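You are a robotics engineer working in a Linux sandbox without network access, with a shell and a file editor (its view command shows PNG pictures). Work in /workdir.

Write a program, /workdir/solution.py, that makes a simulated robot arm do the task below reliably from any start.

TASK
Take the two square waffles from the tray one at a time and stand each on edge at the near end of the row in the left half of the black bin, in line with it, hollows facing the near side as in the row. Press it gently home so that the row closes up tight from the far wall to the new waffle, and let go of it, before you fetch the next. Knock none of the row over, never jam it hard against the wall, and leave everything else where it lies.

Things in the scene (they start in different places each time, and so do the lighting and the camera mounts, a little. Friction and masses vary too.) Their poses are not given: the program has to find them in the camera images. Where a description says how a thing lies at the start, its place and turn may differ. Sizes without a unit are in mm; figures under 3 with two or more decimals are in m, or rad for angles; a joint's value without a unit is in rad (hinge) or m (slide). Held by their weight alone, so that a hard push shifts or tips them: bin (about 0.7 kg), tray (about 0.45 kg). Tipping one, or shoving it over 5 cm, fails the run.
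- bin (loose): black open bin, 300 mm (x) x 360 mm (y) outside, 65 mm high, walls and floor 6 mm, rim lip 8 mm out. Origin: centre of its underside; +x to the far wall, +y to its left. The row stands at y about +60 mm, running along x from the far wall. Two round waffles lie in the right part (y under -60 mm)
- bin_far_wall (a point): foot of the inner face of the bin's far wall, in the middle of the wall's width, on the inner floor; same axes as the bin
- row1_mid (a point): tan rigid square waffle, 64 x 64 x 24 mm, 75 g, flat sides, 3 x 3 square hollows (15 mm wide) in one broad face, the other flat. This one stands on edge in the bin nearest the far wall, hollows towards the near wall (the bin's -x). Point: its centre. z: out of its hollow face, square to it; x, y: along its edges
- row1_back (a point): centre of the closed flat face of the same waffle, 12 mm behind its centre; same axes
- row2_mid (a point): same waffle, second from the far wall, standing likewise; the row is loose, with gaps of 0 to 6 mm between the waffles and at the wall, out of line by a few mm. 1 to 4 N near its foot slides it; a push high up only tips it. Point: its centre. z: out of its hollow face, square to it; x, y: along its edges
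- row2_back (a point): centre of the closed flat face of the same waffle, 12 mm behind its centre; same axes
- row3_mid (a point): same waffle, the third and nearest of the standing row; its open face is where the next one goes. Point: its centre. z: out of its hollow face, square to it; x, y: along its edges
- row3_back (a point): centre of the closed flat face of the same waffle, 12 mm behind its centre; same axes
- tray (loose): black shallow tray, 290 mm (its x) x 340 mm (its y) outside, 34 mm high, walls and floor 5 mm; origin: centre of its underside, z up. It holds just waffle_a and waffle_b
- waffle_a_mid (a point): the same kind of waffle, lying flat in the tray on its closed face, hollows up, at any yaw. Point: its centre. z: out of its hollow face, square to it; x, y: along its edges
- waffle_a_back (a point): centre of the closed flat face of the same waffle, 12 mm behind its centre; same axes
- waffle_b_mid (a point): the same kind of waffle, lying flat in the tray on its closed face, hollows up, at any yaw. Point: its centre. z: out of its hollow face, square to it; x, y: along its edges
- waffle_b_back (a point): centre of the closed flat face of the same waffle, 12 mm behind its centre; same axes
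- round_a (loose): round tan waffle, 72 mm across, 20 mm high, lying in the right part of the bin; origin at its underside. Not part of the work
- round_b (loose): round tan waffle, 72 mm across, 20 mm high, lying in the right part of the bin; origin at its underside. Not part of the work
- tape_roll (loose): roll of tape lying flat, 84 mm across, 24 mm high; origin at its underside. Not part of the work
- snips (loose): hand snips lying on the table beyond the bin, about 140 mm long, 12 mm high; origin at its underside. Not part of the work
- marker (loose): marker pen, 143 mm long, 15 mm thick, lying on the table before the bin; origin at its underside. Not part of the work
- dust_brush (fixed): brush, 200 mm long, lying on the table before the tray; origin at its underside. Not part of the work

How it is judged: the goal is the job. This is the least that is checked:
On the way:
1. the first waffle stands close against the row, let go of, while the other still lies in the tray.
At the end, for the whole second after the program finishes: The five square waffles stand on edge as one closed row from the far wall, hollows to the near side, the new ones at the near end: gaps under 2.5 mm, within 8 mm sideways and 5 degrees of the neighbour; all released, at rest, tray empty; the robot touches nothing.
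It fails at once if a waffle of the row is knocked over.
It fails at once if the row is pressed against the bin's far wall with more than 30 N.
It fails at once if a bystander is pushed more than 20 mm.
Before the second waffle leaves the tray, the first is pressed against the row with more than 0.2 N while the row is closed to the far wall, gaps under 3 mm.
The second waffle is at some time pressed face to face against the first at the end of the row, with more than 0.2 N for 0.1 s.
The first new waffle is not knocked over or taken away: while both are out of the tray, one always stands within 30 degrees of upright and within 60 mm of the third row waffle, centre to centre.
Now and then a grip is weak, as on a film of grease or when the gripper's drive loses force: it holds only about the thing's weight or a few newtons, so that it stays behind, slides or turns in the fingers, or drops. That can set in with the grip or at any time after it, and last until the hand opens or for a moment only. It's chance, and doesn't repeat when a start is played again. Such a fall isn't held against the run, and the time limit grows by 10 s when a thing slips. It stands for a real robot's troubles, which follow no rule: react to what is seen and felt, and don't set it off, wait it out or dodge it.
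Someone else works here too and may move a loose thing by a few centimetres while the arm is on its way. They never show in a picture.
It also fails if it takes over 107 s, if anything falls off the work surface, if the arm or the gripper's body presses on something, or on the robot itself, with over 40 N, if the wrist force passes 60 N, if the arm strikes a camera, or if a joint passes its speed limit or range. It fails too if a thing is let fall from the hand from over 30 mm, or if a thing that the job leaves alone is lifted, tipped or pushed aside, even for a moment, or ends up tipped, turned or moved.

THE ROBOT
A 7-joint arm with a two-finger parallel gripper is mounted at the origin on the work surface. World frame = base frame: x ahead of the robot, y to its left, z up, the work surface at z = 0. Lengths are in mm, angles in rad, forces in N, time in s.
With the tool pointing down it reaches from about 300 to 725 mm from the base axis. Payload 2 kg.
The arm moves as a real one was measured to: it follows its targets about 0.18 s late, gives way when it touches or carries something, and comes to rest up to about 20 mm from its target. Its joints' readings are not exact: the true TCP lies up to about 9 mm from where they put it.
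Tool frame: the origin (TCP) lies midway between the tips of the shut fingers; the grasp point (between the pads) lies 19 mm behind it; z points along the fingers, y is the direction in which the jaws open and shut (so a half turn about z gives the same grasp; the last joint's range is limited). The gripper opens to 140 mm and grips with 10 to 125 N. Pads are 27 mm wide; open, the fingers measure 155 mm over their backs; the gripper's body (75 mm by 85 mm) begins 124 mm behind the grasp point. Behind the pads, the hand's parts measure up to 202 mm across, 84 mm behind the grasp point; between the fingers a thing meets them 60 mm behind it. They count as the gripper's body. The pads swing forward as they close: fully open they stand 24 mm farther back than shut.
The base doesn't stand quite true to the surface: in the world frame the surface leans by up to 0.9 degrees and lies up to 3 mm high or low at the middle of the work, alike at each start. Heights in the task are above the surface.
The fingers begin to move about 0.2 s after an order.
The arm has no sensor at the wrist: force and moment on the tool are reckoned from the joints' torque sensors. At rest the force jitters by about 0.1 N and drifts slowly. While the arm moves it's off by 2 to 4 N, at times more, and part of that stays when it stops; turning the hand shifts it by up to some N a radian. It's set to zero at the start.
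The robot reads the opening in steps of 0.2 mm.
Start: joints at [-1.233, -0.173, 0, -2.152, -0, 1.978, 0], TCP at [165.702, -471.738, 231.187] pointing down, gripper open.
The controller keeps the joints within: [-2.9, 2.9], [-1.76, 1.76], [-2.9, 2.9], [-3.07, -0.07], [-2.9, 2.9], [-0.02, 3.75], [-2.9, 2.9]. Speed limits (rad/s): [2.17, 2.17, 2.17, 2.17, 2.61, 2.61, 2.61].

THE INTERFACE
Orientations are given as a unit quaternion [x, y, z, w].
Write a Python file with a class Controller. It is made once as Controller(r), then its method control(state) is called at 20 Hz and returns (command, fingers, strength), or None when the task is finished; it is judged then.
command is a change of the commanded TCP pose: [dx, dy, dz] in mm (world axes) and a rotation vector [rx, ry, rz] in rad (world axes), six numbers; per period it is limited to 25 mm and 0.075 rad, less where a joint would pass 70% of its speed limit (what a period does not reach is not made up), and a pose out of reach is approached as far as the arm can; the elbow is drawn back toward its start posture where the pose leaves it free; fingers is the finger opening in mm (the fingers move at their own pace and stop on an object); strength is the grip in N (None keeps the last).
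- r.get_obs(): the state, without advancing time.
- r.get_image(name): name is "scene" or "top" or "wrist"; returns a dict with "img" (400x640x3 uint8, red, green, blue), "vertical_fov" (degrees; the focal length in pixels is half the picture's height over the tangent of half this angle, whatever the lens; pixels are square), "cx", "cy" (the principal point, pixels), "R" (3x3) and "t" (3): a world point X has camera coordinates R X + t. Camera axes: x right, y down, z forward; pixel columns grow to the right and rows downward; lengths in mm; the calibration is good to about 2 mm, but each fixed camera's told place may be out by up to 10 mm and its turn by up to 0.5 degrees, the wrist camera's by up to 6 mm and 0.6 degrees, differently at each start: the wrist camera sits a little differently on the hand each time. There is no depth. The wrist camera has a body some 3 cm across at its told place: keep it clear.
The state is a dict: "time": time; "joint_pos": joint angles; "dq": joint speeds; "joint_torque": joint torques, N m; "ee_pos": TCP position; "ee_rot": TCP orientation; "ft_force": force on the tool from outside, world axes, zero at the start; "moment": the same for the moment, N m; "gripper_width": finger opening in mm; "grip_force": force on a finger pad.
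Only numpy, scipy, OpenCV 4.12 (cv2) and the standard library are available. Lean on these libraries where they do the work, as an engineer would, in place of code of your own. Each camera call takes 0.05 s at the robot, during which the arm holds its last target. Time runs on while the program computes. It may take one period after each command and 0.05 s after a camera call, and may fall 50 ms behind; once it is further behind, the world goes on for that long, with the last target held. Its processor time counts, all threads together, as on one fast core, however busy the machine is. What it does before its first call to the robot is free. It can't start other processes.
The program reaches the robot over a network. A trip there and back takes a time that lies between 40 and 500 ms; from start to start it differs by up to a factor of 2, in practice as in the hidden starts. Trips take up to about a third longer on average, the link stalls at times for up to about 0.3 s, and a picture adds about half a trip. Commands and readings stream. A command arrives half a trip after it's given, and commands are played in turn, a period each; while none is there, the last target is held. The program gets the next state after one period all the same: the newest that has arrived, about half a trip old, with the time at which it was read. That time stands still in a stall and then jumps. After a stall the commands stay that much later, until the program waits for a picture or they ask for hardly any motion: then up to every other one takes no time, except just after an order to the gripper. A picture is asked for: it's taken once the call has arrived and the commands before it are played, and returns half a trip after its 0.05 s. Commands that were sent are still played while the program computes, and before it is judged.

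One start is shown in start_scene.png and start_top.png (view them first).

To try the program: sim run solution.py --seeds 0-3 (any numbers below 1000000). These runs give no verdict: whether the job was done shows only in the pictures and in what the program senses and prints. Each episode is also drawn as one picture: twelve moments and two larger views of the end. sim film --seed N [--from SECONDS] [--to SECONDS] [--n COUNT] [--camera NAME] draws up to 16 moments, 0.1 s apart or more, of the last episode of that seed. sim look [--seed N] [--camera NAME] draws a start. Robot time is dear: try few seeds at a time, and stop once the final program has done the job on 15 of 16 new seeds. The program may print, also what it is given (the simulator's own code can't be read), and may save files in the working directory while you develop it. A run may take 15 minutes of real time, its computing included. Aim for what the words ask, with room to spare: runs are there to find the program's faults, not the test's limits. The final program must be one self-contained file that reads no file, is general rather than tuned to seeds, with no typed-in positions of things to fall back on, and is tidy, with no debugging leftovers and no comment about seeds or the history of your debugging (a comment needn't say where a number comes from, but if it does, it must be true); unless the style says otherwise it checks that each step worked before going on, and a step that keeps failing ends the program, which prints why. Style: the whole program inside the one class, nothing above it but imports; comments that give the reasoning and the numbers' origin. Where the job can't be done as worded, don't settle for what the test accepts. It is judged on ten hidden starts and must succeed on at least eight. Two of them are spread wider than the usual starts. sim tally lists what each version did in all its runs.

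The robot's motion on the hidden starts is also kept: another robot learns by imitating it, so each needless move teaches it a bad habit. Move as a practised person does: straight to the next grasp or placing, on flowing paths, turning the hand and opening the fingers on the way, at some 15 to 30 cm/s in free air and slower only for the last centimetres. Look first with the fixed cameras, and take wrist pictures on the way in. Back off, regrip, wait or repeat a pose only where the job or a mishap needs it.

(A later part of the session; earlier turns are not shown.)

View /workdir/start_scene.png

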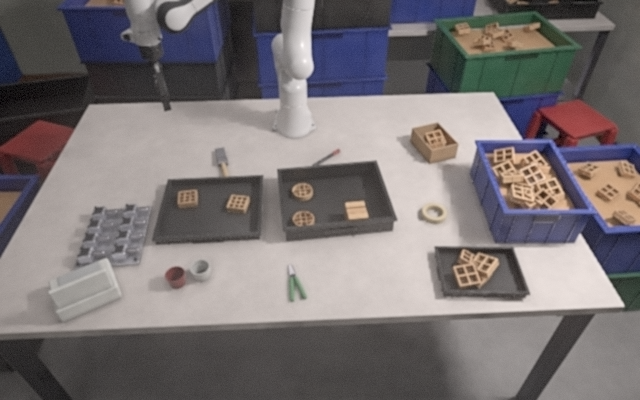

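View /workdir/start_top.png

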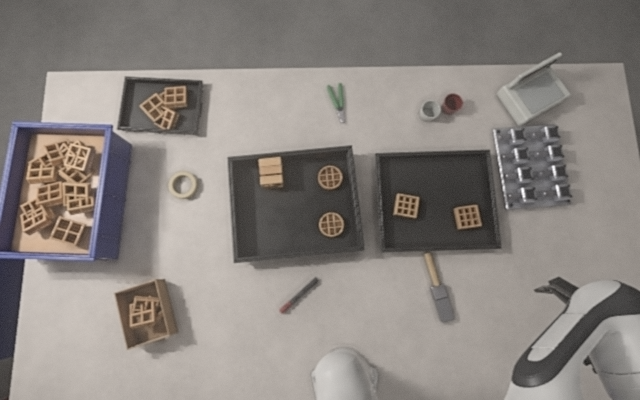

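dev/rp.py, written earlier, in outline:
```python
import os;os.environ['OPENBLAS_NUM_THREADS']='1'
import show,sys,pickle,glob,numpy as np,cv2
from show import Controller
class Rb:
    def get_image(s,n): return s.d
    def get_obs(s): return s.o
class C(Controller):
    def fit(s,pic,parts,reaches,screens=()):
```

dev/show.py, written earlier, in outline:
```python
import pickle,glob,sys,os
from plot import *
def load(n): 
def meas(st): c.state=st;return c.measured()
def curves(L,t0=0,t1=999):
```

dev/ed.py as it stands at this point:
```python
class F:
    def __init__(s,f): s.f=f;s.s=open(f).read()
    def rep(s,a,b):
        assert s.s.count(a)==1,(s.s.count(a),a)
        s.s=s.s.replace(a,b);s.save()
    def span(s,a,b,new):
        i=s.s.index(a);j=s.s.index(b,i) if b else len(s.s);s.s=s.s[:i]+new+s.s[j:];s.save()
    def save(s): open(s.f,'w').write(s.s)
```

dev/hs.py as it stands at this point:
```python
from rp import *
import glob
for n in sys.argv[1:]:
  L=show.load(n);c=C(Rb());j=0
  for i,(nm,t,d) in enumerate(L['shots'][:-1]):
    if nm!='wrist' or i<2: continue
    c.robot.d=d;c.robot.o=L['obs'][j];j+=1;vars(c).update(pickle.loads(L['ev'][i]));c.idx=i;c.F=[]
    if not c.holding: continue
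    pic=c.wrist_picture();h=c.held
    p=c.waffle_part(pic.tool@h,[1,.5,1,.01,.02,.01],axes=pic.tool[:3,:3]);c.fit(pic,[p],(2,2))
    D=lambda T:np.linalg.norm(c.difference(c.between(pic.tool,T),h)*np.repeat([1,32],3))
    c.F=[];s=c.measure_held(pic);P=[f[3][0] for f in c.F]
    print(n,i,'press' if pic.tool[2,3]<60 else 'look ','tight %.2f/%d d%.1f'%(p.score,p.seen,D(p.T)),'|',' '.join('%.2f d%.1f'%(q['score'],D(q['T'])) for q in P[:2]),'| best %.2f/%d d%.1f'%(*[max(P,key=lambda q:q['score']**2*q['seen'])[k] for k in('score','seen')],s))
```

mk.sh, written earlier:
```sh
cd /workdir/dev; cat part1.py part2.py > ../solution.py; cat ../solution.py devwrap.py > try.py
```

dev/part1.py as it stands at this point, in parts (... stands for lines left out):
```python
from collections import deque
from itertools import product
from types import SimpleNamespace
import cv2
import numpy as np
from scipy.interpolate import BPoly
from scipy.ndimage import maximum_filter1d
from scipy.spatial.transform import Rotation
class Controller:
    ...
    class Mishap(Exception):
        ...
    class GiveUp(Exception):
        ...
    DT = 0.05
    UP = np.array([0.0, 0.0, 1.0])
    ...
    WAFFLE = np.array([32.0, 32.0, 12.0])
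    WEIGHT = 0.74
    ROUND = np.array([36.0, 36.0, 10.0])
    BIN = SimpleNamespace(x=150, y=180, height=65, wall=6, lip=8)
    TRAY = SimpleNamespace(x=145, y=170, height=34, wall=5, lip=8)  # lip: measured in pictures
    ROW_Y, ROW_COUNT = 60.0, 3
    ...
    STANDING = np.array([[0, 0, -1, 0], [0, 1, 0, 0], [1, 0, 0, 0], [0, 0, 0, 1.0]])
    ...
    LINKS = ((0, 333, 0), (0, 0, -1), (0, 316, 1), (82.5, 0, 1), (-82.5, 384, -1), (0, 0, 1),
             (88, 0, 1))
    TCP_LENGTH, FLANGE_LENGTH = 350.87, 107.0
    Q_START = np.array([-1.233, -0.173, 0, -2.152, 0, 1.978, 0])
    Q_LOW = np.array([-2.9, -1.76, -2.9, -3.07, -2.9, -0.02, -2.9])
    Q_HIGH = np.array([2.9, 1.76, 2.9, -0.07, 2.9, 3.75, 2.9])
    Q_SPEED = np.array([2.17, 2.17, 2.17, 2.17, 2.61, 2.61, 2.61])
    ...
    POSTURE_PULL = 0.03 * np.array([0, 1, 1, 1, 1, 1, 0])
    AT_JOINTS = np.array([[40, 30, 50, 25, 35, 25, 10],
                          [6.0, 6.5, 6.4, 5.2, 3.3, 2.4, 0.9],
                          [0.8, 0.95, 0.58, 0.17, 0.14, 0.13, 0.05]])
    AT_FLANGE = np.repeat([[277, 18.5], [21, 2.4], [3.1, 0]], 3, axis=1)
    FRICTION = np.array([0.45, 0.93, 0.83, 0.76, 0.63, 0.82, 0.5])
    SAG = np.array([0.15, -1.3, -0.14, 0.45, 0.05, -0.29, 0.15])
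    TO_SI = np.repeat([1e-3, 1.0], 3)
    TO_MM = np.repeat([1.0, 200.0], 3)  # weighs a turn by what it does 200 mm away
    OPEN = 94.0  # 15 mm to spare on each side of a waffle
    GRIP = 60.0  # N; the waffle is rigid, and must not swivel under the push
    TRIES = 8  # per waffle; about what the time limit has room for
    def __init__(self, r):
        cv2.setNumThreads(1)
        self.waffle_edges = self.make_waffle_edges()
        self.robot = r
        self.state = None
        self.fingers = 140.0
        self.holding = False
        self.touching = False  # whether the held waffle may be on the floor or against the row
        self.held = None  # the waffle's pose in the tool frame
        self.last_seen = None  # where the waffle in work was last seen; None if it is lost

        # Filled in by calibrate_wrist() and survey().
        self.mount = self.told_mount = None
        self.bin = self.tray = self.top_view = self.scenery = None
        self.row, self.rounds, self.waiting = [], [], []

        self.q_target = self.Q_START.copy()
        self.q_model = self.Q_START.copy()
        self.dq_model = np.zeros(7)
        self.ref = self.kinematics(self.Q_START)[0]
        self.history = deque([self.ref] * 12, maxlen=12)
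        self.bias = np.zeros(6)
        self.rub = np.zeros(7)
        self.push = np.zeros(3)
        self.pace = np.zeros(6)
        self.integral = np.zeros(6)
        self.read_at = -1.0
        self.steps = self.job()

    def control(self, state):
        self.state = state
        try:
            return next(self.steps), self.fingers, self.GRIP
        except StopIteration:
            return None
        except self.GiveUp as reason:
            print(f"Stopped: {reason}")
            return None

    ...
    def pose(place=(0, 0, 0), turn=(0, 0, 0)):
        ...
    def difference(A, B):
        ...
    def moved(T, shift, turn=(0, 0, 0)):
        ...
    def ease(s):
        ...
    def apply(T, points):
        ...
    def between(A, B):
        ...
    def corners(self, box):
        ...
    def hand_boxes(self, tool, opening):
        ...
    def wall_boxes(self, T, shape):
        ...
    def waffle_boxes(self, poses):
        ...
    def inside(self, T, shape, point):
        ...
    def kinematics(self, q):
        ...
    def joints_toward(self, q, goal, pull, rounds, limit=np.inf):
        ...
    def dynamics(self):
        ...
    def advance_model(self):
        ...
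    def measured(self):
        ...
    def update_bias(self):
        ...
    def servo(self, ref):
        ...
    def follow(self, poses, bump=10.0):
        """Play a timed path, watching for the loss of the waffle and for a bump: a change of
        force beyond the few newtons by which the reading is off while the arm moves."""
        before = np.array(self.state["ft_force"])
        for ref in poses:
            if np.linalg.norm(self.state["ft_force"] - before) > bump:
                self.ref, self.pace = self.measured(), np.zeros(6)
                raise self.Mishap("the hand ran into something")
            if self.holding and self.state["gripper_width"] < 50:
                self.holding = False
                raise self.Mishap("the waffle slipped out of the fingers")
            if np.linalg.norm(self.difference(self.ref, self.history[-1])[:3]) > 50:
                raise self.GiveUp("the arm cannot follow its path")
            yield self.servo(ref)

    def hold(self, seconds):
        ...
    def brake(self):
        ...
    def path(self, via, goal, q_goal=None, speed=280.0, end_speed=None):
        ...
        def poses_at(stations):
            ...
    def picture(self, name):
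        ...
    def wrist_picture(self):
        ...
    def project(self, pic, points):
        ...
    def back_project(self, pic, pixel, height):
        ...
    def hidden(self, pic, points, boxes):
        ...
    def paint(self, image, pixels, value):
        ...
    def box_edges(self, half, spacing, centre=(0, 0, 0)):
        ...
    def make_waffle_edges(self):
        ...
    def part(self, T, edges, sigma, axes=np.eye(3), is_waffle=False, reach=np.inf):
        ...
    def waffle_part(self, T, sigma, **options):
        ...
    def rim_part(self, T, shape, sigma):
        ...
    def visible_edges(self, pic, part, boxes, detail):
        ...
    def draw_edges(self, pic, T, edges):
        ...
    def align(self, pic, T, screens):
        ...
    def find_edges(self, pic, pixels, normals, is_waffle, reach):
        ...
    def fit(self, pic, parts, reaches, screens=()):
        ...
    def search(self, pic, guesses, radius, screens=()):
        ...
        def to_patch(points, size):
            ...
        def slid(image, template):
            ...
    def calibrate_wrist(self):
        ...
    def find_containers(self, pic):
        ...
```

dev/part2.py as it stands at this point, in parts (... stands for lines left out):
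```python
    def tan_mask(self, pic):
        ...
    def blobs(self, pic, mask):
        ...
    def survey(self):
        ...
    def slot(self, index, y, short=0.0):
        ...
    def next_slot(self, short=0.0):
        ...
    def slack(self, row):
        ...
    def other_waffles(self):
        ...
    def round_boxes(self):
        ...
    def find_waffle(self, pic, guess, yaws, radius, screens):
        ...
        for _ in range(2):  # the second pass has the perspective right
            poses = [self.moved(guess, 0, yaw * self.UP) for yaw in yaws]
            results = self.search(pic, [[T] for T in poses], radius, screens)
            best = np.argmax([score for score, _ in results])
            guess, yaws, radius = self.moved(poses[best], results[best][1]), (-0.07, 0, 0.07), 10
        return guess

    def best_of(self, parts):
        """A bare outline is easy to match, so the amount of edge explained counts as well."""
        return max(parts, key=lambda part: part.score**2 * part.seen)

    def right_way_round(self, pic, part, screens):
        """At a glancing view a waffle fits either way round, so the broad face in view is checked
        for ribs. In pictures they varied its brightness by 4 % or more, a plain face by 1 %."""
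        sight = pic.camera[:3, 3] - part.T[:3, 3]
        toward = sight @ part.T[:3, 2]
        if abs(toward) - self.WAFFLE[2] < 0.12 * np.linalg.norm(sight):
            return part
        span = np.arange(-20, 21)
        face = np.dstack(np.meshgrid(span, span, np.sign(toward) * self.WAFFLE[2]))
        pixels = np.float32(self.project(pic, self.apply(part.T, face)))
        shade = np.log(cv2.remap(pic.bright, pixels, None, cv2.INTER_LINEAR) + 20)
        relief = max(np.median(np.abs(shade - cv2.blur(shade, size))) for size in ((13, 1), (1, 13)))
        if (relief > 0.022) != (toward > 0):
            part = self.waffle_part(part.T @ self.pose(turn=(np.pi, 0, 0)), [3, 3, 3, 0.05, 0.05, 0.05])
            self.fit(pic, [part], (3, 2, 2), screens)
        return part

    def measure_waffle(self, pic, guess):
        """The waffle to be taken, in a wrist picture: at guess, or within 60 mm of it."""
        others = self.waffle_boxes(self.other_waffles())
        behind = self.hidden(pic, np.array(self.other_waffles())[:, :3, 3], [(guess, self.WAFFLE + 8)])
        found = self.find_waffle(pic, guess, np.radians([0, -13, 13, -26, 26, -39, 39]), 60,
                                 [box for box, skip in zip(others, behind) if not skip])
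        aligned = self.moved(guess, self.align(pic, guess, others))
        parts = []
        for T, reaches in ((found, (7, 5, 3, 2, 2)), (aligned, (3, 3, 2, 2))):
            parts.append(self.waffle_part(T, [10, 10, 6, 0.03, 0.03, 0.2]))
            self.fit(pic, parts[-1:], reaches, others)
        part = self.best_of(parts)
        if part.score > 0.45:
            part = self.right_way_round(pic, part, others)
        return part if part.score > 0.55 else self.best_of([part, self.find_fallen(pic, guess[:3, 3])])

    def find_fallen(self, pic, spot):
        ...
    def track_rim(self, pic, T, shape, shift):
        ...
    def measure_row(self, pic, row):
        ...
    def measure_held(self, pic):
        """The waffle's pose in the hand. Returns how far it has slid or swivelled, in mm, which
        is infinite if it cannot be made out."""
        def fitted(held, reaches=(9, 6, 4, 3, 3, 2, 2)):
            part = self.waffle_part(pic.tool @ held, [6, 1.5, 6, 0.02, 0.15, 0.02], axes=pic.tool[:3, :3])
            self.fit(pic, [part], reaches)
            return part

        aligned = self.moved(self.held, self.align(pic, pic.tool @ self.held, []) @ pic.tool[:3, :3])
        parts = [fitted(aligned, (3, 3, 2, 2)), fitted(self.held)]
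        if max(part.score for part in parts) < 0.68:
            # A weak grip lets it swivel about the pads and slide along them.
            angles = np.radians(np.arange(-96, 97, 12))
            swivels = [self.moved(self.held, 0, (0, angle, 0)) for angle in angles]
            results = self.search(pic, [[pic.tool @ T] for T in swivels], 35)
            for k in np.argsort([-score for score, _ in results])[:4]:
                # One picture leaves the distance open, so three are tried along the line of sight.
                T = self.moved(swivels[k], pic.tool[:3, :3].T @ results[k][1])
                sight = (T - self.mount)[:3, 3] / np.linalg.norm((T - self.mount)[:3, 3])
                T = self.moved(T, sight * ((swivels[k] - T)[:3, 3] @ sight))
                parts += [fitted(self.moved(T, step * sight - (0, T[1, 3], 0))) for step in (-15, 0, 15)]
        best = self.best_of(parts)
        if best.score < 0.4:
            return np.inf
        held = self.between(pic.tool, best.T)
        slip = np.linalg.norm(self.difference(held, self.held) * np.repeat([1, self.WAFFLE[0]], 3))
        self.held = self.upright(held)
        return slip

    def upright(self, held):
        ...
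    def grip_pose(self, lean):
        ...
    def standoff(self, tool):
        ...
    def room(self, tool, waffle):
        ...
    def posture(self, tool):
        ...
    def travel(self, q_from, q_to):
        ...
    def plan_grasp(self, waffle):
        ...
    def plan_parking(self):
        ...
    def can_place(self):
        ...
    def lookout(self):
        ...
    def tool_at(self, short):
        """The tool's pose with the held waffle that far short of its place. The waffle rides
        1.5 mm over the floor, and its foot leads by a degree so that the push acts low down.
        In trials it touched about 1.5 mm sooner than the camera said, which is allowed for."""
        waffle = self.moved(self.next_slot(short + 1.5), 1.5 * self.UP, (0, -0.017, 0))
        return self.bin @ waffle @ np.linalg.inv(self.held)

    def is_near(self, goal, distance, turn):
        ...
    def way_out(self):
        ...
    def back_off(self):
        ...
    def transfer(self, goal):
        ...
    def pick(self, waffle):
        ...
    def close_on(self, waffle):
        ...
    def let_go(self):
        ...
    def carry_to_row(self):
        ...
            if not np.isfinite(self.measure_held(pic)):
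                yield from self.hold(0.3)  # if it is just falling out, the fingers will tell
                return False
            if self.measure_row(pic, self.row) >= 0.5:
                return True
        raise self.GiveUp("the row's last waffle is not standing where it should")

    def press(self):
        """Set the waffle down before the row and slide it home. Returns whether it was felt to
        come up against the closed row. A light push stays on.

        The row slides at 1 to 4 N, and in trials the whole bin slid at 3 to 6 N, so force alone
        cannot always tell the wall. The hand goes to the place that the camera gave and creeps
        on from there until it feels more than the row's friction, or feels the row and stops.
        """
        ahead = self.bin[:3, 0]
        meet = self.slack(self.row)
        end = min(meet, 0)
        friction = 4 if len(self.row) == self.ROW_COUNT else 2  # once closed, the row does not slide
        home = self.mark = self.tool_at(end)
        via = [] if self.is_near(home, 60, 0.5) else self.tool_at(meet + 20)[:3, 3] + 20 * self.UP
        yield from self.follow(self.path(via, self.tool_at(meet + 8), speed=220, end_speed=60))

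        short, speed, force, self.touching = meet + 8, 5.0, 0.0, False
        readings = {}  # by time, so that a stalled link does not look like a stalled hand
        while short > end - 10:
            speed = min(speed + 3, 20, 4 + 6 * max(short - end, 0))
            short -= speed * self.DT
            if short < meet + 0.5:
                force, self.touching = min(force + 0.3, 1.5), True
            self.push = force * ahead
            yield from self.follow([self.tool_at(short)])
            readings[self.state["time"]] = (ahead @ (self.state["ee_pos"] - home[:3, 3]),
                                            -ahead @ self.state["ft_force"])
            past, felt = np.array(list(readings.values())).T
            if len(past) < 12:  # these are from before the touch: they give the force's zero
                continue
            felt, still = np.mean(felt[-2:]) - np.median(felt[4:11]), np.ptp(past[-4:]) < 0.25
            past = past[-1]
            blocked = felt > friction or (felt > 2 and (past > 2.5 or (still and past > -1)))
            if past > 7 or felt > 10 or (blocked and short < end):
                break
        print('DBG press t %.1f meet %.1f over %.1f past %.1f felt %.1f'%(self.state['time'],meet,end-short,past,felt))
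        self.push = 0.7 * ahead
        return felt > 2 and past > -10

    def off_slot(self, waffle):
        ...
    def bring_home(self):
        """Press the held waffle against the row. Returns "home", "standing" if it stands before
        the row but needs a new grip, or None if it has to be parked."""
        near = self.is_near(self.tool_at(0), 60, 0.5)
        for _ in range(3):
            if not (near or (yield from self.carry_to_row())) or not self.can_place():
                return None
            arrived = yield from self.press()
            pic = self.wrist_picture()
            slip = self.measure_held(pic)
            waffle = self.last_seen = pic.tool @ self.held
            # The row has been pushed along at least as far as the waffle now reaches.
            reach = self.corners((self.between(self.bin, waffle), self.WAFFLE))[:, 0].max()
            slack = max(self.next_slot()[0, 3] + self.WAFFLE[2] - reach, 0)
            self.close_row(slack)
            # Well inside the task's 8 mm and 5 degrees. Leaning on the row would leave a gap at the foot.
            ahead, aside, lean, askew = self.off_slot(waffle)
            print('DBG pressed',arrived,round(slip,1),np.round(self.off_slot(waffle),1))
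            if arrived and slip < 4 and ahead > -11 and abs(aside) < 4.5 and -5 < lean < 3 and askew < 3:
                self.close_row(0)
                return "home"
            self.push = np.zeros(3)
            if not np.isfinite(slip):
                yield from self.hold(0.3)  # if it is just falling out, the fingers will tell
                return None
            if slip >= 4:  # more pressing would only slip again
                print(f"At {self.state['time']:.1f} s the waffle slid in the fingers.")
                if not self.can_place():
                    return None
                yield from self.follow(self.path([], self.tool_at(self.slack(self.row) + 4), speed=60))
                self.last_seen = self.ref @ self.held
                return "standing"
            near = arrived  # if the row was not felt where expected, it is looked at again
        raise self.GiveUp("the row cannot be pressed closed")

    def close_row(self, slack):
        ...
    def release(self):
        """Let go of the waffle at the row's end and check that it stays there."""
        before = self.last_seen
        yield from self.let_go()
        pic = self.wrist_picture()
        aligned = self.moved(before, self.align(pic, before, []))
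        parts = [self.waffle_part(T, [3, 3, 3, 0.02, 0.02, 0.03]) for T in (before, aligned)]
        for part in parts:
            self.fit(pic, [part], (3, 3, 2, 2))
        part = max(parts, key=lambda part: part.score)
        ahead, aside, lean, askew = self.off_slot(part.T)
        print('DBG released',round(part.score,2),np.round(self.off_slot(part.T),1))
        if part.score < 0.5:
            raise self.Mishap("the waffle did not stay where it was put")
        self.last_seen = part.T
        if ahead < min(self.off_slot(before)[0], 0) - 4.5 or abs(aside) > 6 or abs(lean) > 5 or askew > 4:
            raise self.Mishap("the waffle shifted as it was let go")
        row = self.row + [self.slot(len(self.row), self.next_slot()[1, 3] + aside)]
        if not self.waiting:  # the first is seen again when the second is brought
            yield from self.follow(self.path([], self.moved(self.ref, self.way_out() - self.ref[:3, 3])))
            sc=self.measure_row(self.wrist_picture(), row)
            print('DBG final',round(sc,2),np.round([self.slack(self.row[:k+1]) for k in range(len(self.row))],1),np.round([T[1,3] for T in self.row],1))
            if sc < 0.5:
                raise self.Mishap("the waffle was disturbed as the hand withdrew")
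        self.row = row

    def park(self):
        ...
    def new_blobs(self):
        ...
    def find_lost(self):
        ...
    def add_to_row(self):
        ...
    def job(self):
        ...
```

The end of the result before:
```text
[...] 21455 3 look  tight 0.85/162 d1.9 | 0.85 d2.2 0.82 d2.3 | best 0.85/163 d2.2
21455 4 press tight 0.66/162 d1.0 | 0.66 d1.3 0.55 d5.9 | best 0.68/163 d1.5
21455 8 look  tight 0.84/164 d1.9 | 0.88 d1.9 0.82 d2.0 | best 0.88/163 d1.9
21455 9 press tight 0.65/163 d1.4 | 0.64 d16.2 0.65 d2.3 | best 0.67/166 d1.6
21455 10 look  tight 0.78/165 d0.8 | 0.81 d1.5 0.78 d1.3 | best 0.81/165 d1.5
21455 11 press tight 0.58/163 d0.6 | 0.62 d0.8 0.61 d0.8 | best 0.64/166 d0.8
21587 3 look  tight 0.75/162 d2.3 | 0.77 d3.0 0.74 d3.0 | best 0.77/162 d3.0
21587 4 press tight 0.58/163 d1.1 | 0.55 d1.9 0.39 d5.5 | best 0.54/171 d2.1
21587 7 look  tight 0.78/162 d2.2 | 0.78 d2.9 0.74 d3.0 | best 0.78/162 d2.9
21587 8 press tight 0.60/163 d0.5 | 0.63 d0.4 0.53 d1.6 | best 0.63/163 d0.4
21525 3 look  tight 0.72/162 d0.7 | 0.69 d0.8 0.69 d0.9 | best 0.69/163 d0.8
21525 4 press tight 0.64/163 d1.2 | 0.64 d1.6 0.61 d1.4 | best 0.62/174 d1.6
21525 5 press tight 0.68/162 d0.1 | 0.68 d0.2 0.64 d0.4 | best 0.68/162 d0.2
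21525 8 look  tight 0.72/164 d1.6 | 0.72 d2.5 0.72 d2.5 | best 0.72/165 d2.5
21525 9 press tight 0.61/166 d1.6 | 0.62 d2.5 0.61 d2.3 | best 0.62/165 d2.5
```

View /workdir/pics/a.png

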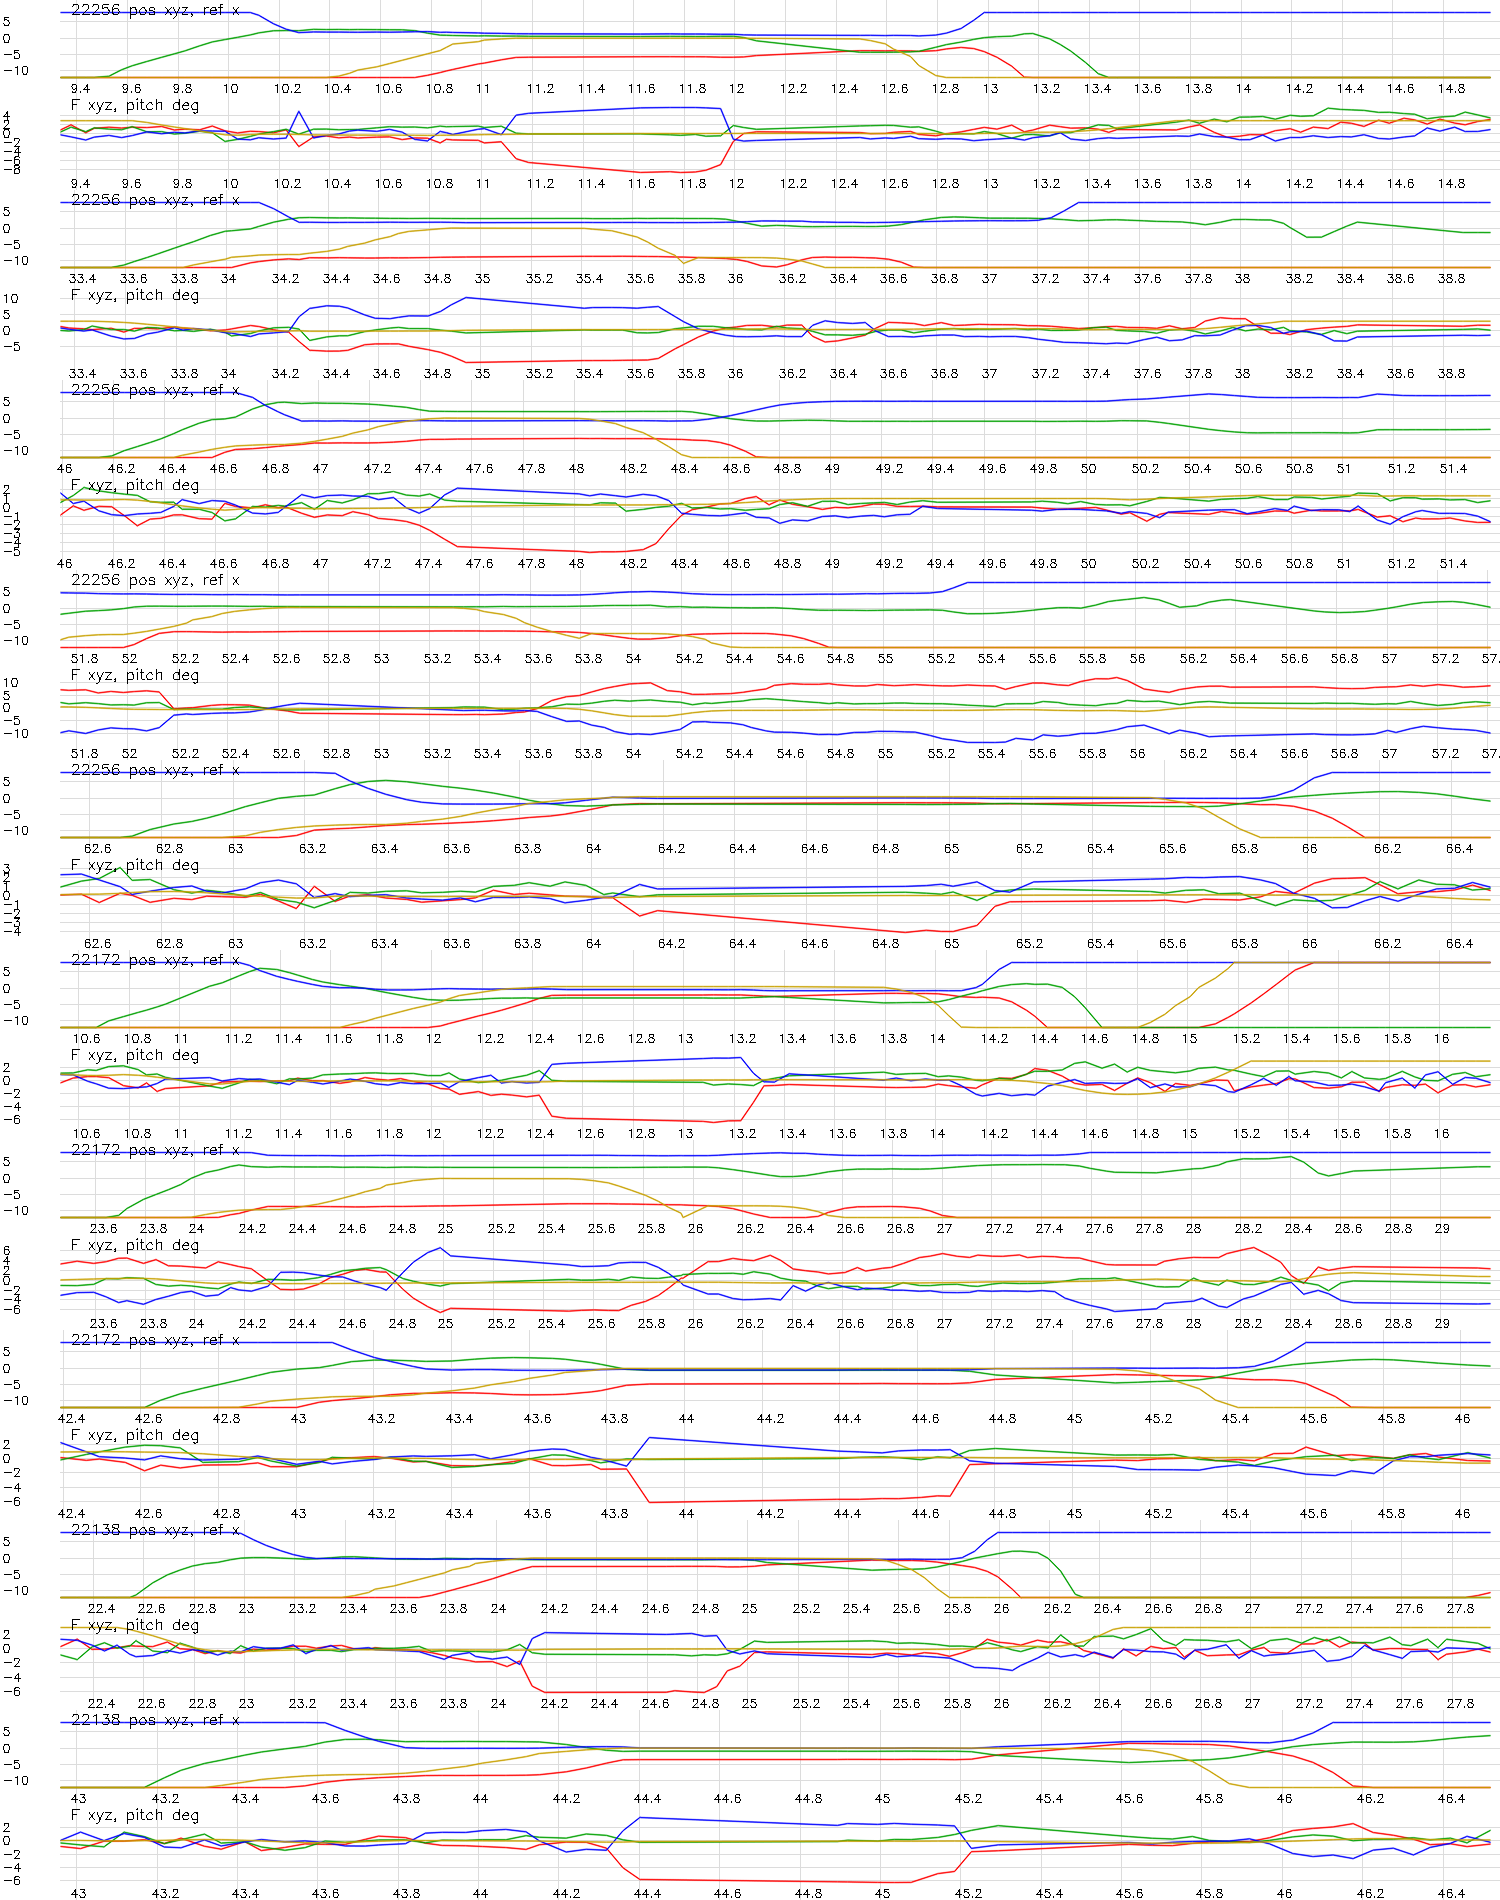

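```bash
cd /workdir/dev; cat > ride.py <<'E'
from rp import *
for n in '21379 21380 21388 21455 21516 21525 21587 22111 22138 22172 22256'.split():
  L=show.load(n);c=C(Rb());j=0;prev=None
  for i,(nm,t,d) in enumerate(L['shots'][:-1]):
    if nm!='wrist' or i<2: continue
    c.robot.d=d;c.robot.o=L['obs'][j];j+=1;vars(c).update(pickle.loads(L['ev'][i]));c.idx=i;c.F=[]
    pic=c.wrist_picture()
    if c.holding: prev=(pic.tool.copy(),c.held.copy(),pic) if pic.tool[2,3]<60 and pic.tool[1,3]>0 else None;continue
    if prev is None: continue
    # both pictures fitted at a fixed distance, only the height free
    W=prev[0]@prev[1];p0=c.waffle_part(W,[.01,2,3,.003,.003,.01]);c.fit(prev[2],[p0],(3,2,2))
    best=[]
    for dz in range(-8,3):
      for dy in (-2,0,2):
        p=c.waffle_part(c.moved(p0.T,(0,dy,dz),(0,.017,0)),[.01,2,1,.01,.01,.01]);c.fit(pic,[p],(2,2));best.append(p)
    p=max(best,key=lambda p:p.score)
    print(n,i,'drop %.1f'%(p0.T[2,3]-p.T[2,3]),'%.2f'%p.score,'planned z %.1f'%(c.between(c.bin,W)[2,3]-38),'hand moved',(pic.tool-prev[0])[:3,3].round(1));prev=None
E
python ride.py
```

```text
21379 5 drop 2.1 0.77 planned z 2.0 hand moved [ 0.5 -1.9 -0.6]
21379 9 drop 0.4 0.71 planned z 0.6 hand moved [ 1.3 -2.5 -0. ]
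21380 5 drop 4.6 0.64 planned z 2.5 hand moved [ 0.9 -2.5 -1. ]
21380 9 drop 4.3 0.58 planned z 1.8 hand moved [ 1.7 -3.  -0.2]
21388 5 drop 6.2 0.73 planned z 2.2 hand moved [ 0.1 -1.8 -1.2]
21388 9 drop 5.5 0.81 planned z 2.6 hand moved [ 0.5 -1.7 -0.5]
21455 5 drop 0.5 0.70 planned z 2.6 hand moved [ 0.6 -2.1 -0.2]
21455 12 drop 5.5 0.72 planned z 4.4 hand moved [-1.1  1.8 -0.8]
21516 5 drop 5.1 0.68 planned z 1.9 hand moved [ 0.6 -1.8 -0.2]
21516 9 drop 5.0 0.74 planned z 2.8 hand moved [-0.2  0.2 -0.3]
21525 6 drop 4.1 0.70 planned z 2.4 hand moved [0.1 0.2 0. ]
21525 10 drop 3.9 0.69 planned z 1.2 hand moved [ 0.2 -1.  -0.3]
21587 5 drop 8.1 0.72 planned z 3.6 hand moved [-0.4 -0.8 -1.4]
21587 9 drop 5.7 0.72 planned z 2.7 hand moved [-0.1 -1.3 -1.2]
22111 8 drop 5.5 0.67 planned z 2.6 hand moved [ 1.8 -3.2 -0.5]
22111 12 drop 5.6 0.67 planned z 2.0 hand moved [ 2.2 -3.6 -0.5]
22138 8 drop 2.7 0.66 planned z 1.2 hand moved [ 2. -3.  0.]
22138 14 drop 0.6 0.67 planned z 1.6 hand moved [ 4.7 -3.5  1.4]
22172 5 drop 0.9 0.68 planned z 1.1 hand moved [ 0.2 -0.9 -0.3]
22172 16 drop 0.2 0.69 planned z 1.1 hand moved [ 2.5 -4.3  0.5]
22256 5 drop -0.9 0.60 planned z 2.9 hand moved [ 1.1 -4.6 -0.4]
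22256 17 drop 6.7 0.46 planned z 0.8 hand moved [-18.1  -1.1   5.4]
22256 23 drop 4.5 0.61 planned z 1.6 hand moved [ 0.1 -0.4 -0.1]
```

```bash
cd /workdir/dev; python -c "
from show import *
L=load('22138');shots(L,z=0.9,cols=5);os.rename('../pics/b.png','../pics/c.png')
L=load('22172');curves(L,23,42);shots(L,sel=list(range(7,17)),z=0.9,cols=5)"
```

View /workdir/pics/c.png

View /workdir/pics/b.png

View /workdir/pics/a.png

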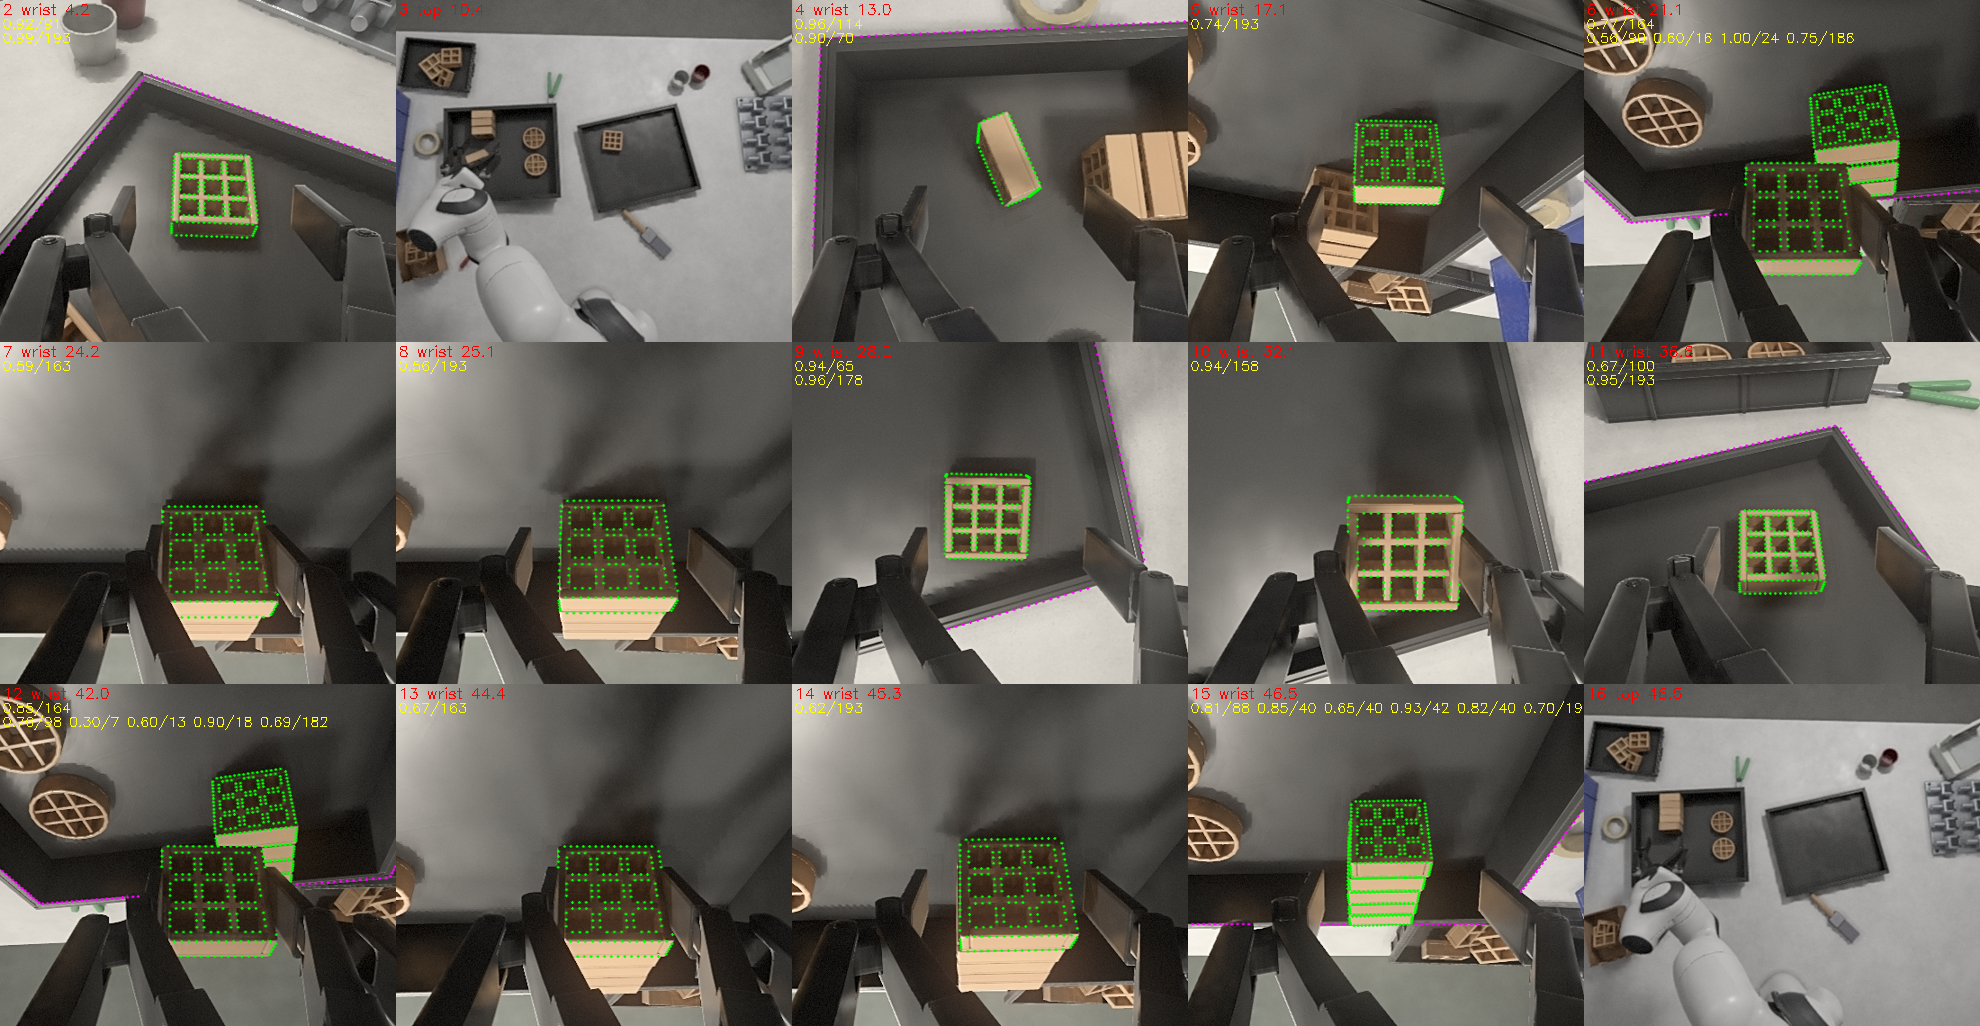

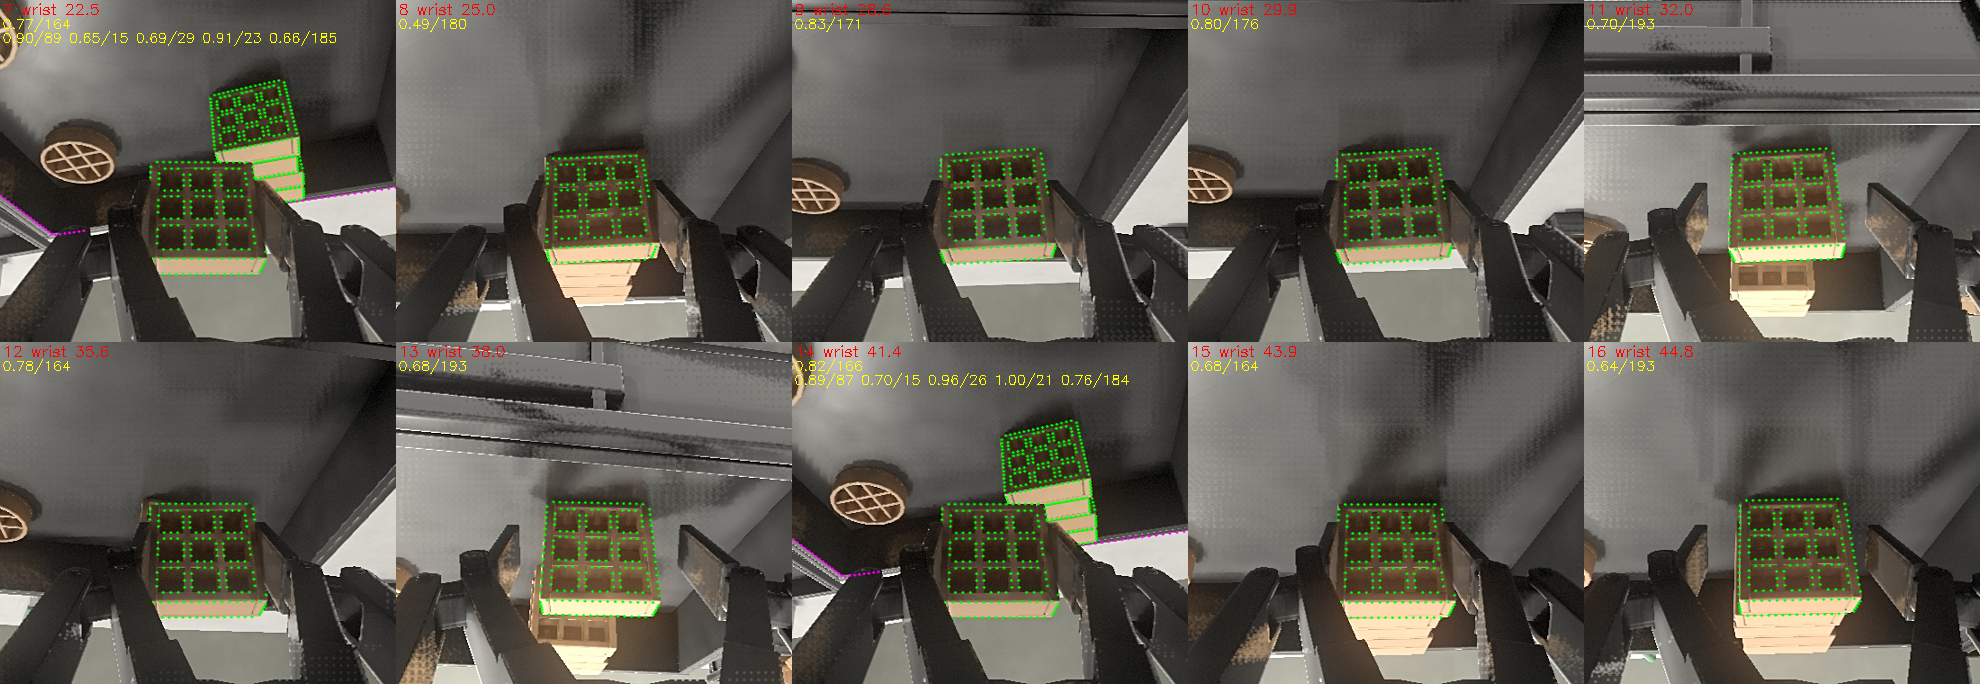

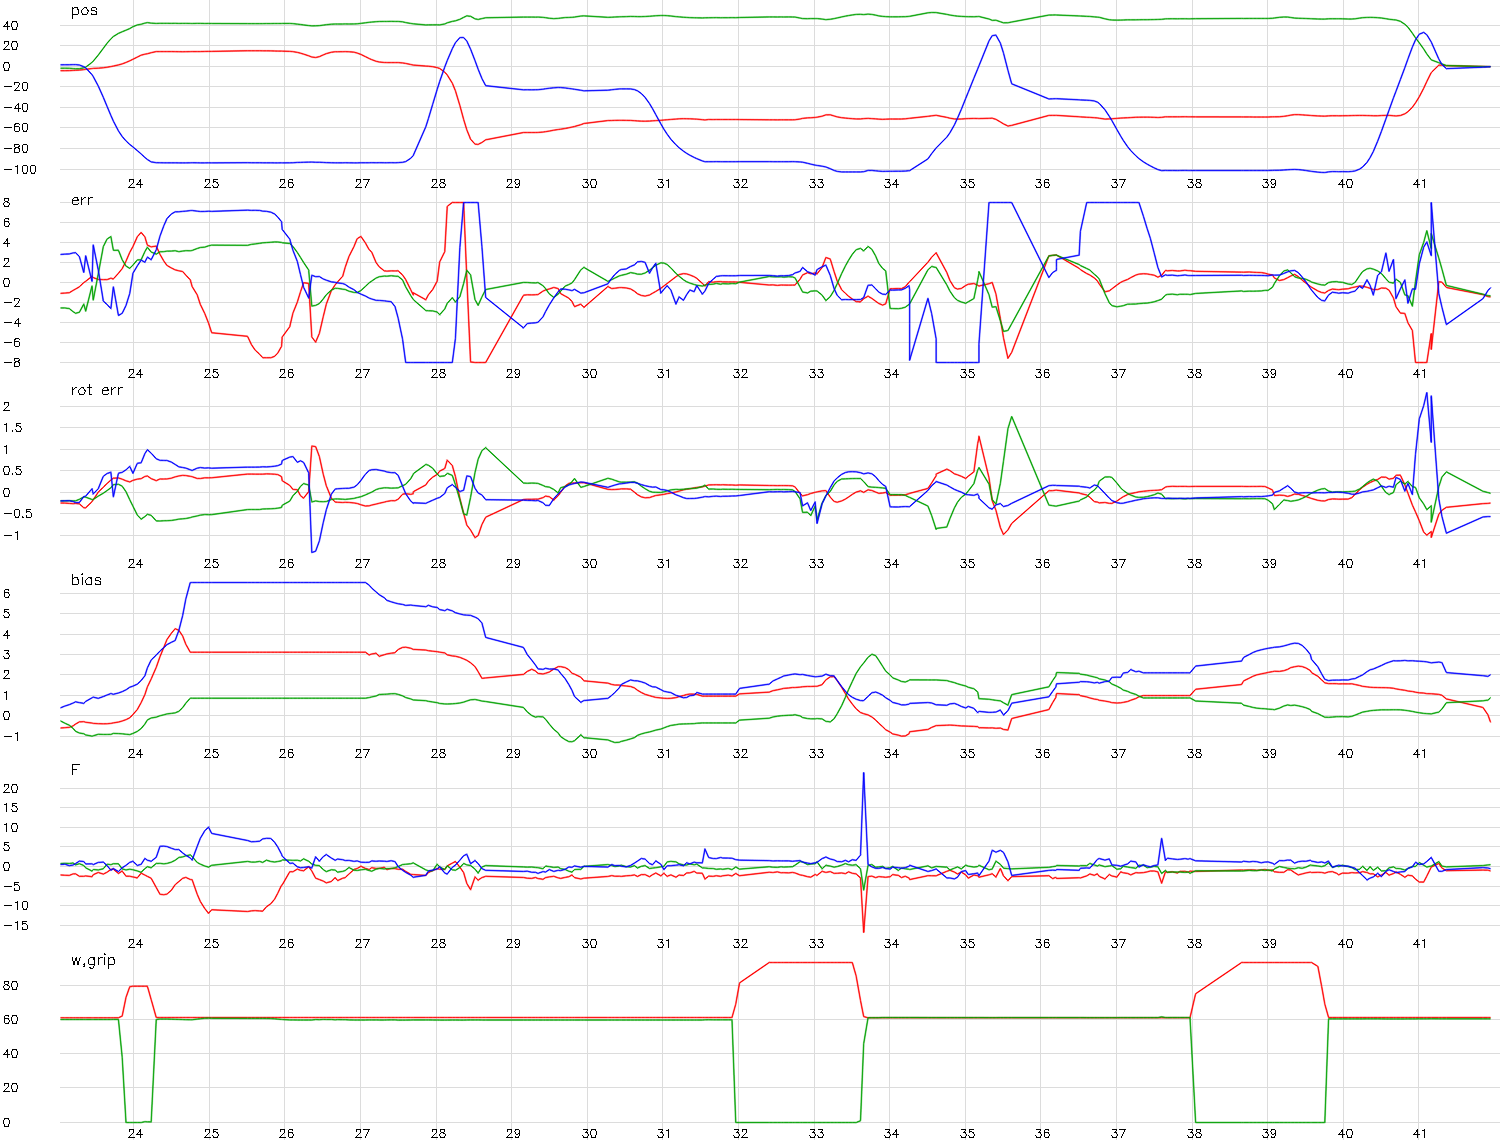

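```bash
cd /workdir/dev; cat > e10.py <<'E'
from ed import F
f=F('part1.py')
f.rep("""            if np.linalg.norm(self.state["ft_force"] - before) > bump:
""","""            force = self.state["ft_force"]
            if min(np.linalg.norm(force - before), np.linalg.norm(force)) > bump:
""")
f.rep("watching for the loss of the waffle and for a bump: a change of\n","watching for the loss of the waffle and for a bump: a rise of\n")
f.rep("""        self.state = state
        try:""","""        self.state = state
        self.forces.append(state["ft_force"])
        try:""")
f.rep("""        self.state = None
""","""        self.state = None
        self.forces = deque(maxlen=8)
""")
f=F('part2.py')
f.span("    def best_of(","    def right_way_round(",'''    def distance(self, A, B):
        """How far a waffle's edges move between two poses."""
        return np.linalg.norm(self.difference(A, B) * np.repeat([1, self.WAFFLE[0]], 3))

    def best_of(self, parts, expected=None):
        """The best of several fits of one waffle. A bare outline is easy to match, so the amount
        of edge explained counts as well. Against the light, a pose one wall's thickness off can
        match as well as the true one, so a fit far from the expected pose must be clearly better."""
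        def merit(part):
            doubt = 0 if expected is None else min((self.distance(part.T, expected) / 15)**2, 0.6)
            return part.score**2 * part.seen / (1 + doubt)

        return max(parts, key=merit)

''')
f.rep("part = self.best_of(parts)\n        if part.score > 0.45","part = self.best_of(parts, guess)\n        if part.score > 0.45")
f.rep("parts = [fitted(aligned, (3, 3, 2, 2)), fitted(self.held)]","parts = [fitted(self.held, (2, 2)), fitted(aligned, (3, 3, 2, 2)), fitted(self.held)]")
f.rep("        if max(part.score for part in parts) < 0.68:","        if max(part.score for part in parts) < 0.6:")
f.rep("best = self.best_of(parts)\n","best = self.best_of(parts, pic.tool @ self.held)\n")
f.rep("slip = np.linalg.norm(self.difference(held, self.held) * np.repeat([1, self.WAFFLE[0]], 3))","slip = self.distance(held, self.held)")
f.rep("""        aligned = self.moved(before, self.align(pic, before, []))
        parts = [self.waffle_part(T, [3, 3, 3, 0.02, 0.02, 0.03]) for T in (before, aligned)]
""","""        shifts = 0, -4 * self.UP, self.align(pic, before, [])  # it drops the last few mm
        parts = [self.waffle_part(self.moved(before, shift), [3, 3, 3, 0.02, 0.02, 0.03])
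                 for shift in shifts]
""")
f.rep("part = max(parts, key=lambda part: part.score)\n        ahead, aside","part = self.best_of(parts, before)\n        ahead, aside")
f.rep("        if part.score < 0.5:\n            raise self.Mishap(\"the waffle did not stay","        if part.score < 0.42:\n            raise self.Mishap(\"the waffle did not stay")
f.rep("    def press(self):","    def press(self, may_lift=True):")
f.rep("""        readings = {}  # by time""","""        free = np.median(self.forces, axis=0)
        readings = {}  # by time""")
f.rep("""            readings[self.state["time"]] =""","""            if may_lift and short > meet and self.state["ft_force"][2] - free[2] > 3.5:
                # The floor lies higher than the camera said; its friction would pass for the row.
                print('DBG lift')
                self.bin = self.moved(self.bin, 4 * self.UP)
                return (yield from self.press(False))
            readings[self.state["time"]] =""")
f.rep("1.5 mm over the floor","2 mm over the floor")
f.rep("1.5 * self.UP, (0, -0.017, 0)","2 * self.UP, (0, -0.017, 0)")
f.rep("arrived and slip < 4 and","arrived and slip < 4.5 and")
f.rep("if slip >= 4:","if slip >= 4.5:")
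E
python e10.py; sh mk.sh; python hs.py 22256 22172 22138 21607 21587| grep press | sed 's/|.*|//'
cat > fl.py <<'E'
from show import *
for n in '21379 21380 21388 21455 21516 21525 21587 22111 22138 22172 22256 21607'.split():
  L=load(n);K=L['ticks'];o=[]
  for i,k in enumerate(K):
    if k['mark'] is not None and (K[i-1]['mark'] is None or k['mark'] is not K[i-1]['mark']):
      z=np.array([abs(q['ref'][2,3]-k['mark'][2,3]) for q in K[i:i+70]]);v=np.array([np.linalg.norm((K[j+1]['ref']-K[j]['ref'])[:3,3]) for j in range(i,i+69)])
      e=i+8+np.argmax((v[8:]<.1)&(z[8:-1]<1.5))+1;F=np.array([q['st']['ft_force'][2] for q in K])
      o.append(round(float(F[e:e+11].max()-np.median(F[e-8:e])),1))
  print(n,o)
L=load('22138');vars(c).update(pickle.loads(L['ev'][9]));w=c.last_seen;print(c.between(c.tray,w)[:3,3],w[:3,3])
for q in range(4):
  for lean in (54,48,43,38):
    g=c.grip_pose(np.radians(lean));t=w@c.pose(turn=(0,0,q*np.pi/2))@g;qq,co=c.posture(t);print(q,lean,t[:2,2],'room %.1f'%c.room(t,w),qq,'%.2f'%co)
E
python fl.py
```

```text
22256 4 press tight 0.57/163 d0.8  best 0.60/163 d1.1
22256 11 press tight 0.59/163 d0.7  best 0.60/169 d1.1
22256 16 press tight 0.57/163 d0.6  best 0.64/168 d0.7
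22256 18 press tight 0.45/162 d2.0  best 0.60/167 d8.4
22256 22 press tight 0.63/162 d0.4  best 0.63/174 d0.5
22172 4 press tight 0.62/164 d1.1  best 0.64/165 d1.9
22172 8 press tight 0.30/164 d0.8  best 0.49/180 d17.2
22172 15 press tight 0.68/164 d0.3  best 0.68/164 d0.5
22138 7 press tight 0.60/164 d1.4  best 0.61/164 d1.9
22138 13 press tight 0.66/164 d0.4  best 0.67/163 d0.7
21607 4 press tight 0.41/169 d0.8  best 0.62/171 d6.4
21607 13 press tight 0.54/163 d1.0  best 0.61/163 d2.4
21587 4 press tight 0.58/163 d1.1  best 0.56/163 d1.9
21587 8 press tight 0.60/163 d0.5  best 0.63/163 d0.4
21379 [0.7, 0.5]
21380 [2.3, 0.6]
21388 [-0.4, 1.3]
21455 [3.8, 0.9, -0.0]
21516 [1.0, 0.7]
21525 [-1.8, 0.0, 0.6]
21587 [1.2, -0.2]
22111 [0.7, 0.1]
22138 [0.9, 1.9]
22172 [0.0, 3.9, 1.6]
22256 [5.8, 8.1, 1.1, 7.8, -0.4]
21607 [0.7, 3.6]
[86.76 67.72 17.  ] [564.47 -56.7   17.66]
0 54 [-0.07 -0.81] room 0.0 [ 0.46  0.67 -0.15 -1.82 -0.8   1.89 -0.66] 0.42
0 48 [-0.06 -0.74] room 0.0 [ 0.39  0.59 -0.12 -1.88 -0.78  1.97 -0.7 ] 0.40
0 43 [-0.06 -0.68] room 0.0 [ 0.34  0.53 -0.1  -1.93 -0.75  2.04 -0.74] 0.39
0 38 [-0.05 -0.61] room 0.0 [ 0.28  0.48 -0.09 -1.98 -0.71  2.11 -0.79] 0.38
1 54 [ 0.81 -0.07] room 20.9 [-0.25  0.18  0.14 -2.63 -2.9   2.53 -0.03] inf
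1 48 [ 0.74 -0.07] room 25.4 [-0.4   0.18  0.28 -2.53 -2.9   2.73 -0.08] inf
1 43 [ 0.68 -0.06] room 24.8 [-0.64  0.22  0.49 -2.45 -2.9   2.89 -0.24] inf
1 38 [ 0.62 -0.06] room 24.3 [-0.97  0.3   0.75 -2.39 -2.67  2.99 -0.71] 1.47
2 54 [0.08 0.8 ] room 0.0 [-0.65  0.68  0.15 -1.8   0.78  1.87  0.67] 0.43
2 48 [0.07 0.74] room 0.0 [-0.59  0.6   0.12 -1.86  0.76  1.96  0.7 ] 0.40
2 43 [0.06 0.68] room 0.0 [-0.54  0.54  0.1  -1.91  0.73  2.03  0.74] 0.39
2 38 [0.06 0.61] room 0.0 [-0.48  0.49  0.09 -1.96  0.7   2.1   0.79] 0.38
3 54 [-0.8   0.07] room 1.4 [-0.09  1.5  -0.   -0.21 -0.    0.78 -0.01] inf
3 48 [-0.74  0.07] room 5.2 [-0.1   1.48 -0.   -0.2  -0.    0.85 -0.01] inf
3 43 [-0.68  0.06] room 8.3 [-0.09  1.27 -0.01 -0.56 -0.    1.08 -0.01] inf
3 38 [-0.61  0.05] room 11.3 [-0.1   1.08 -0.   -0.87 -0.    1.29 -0.01] 3.42
```

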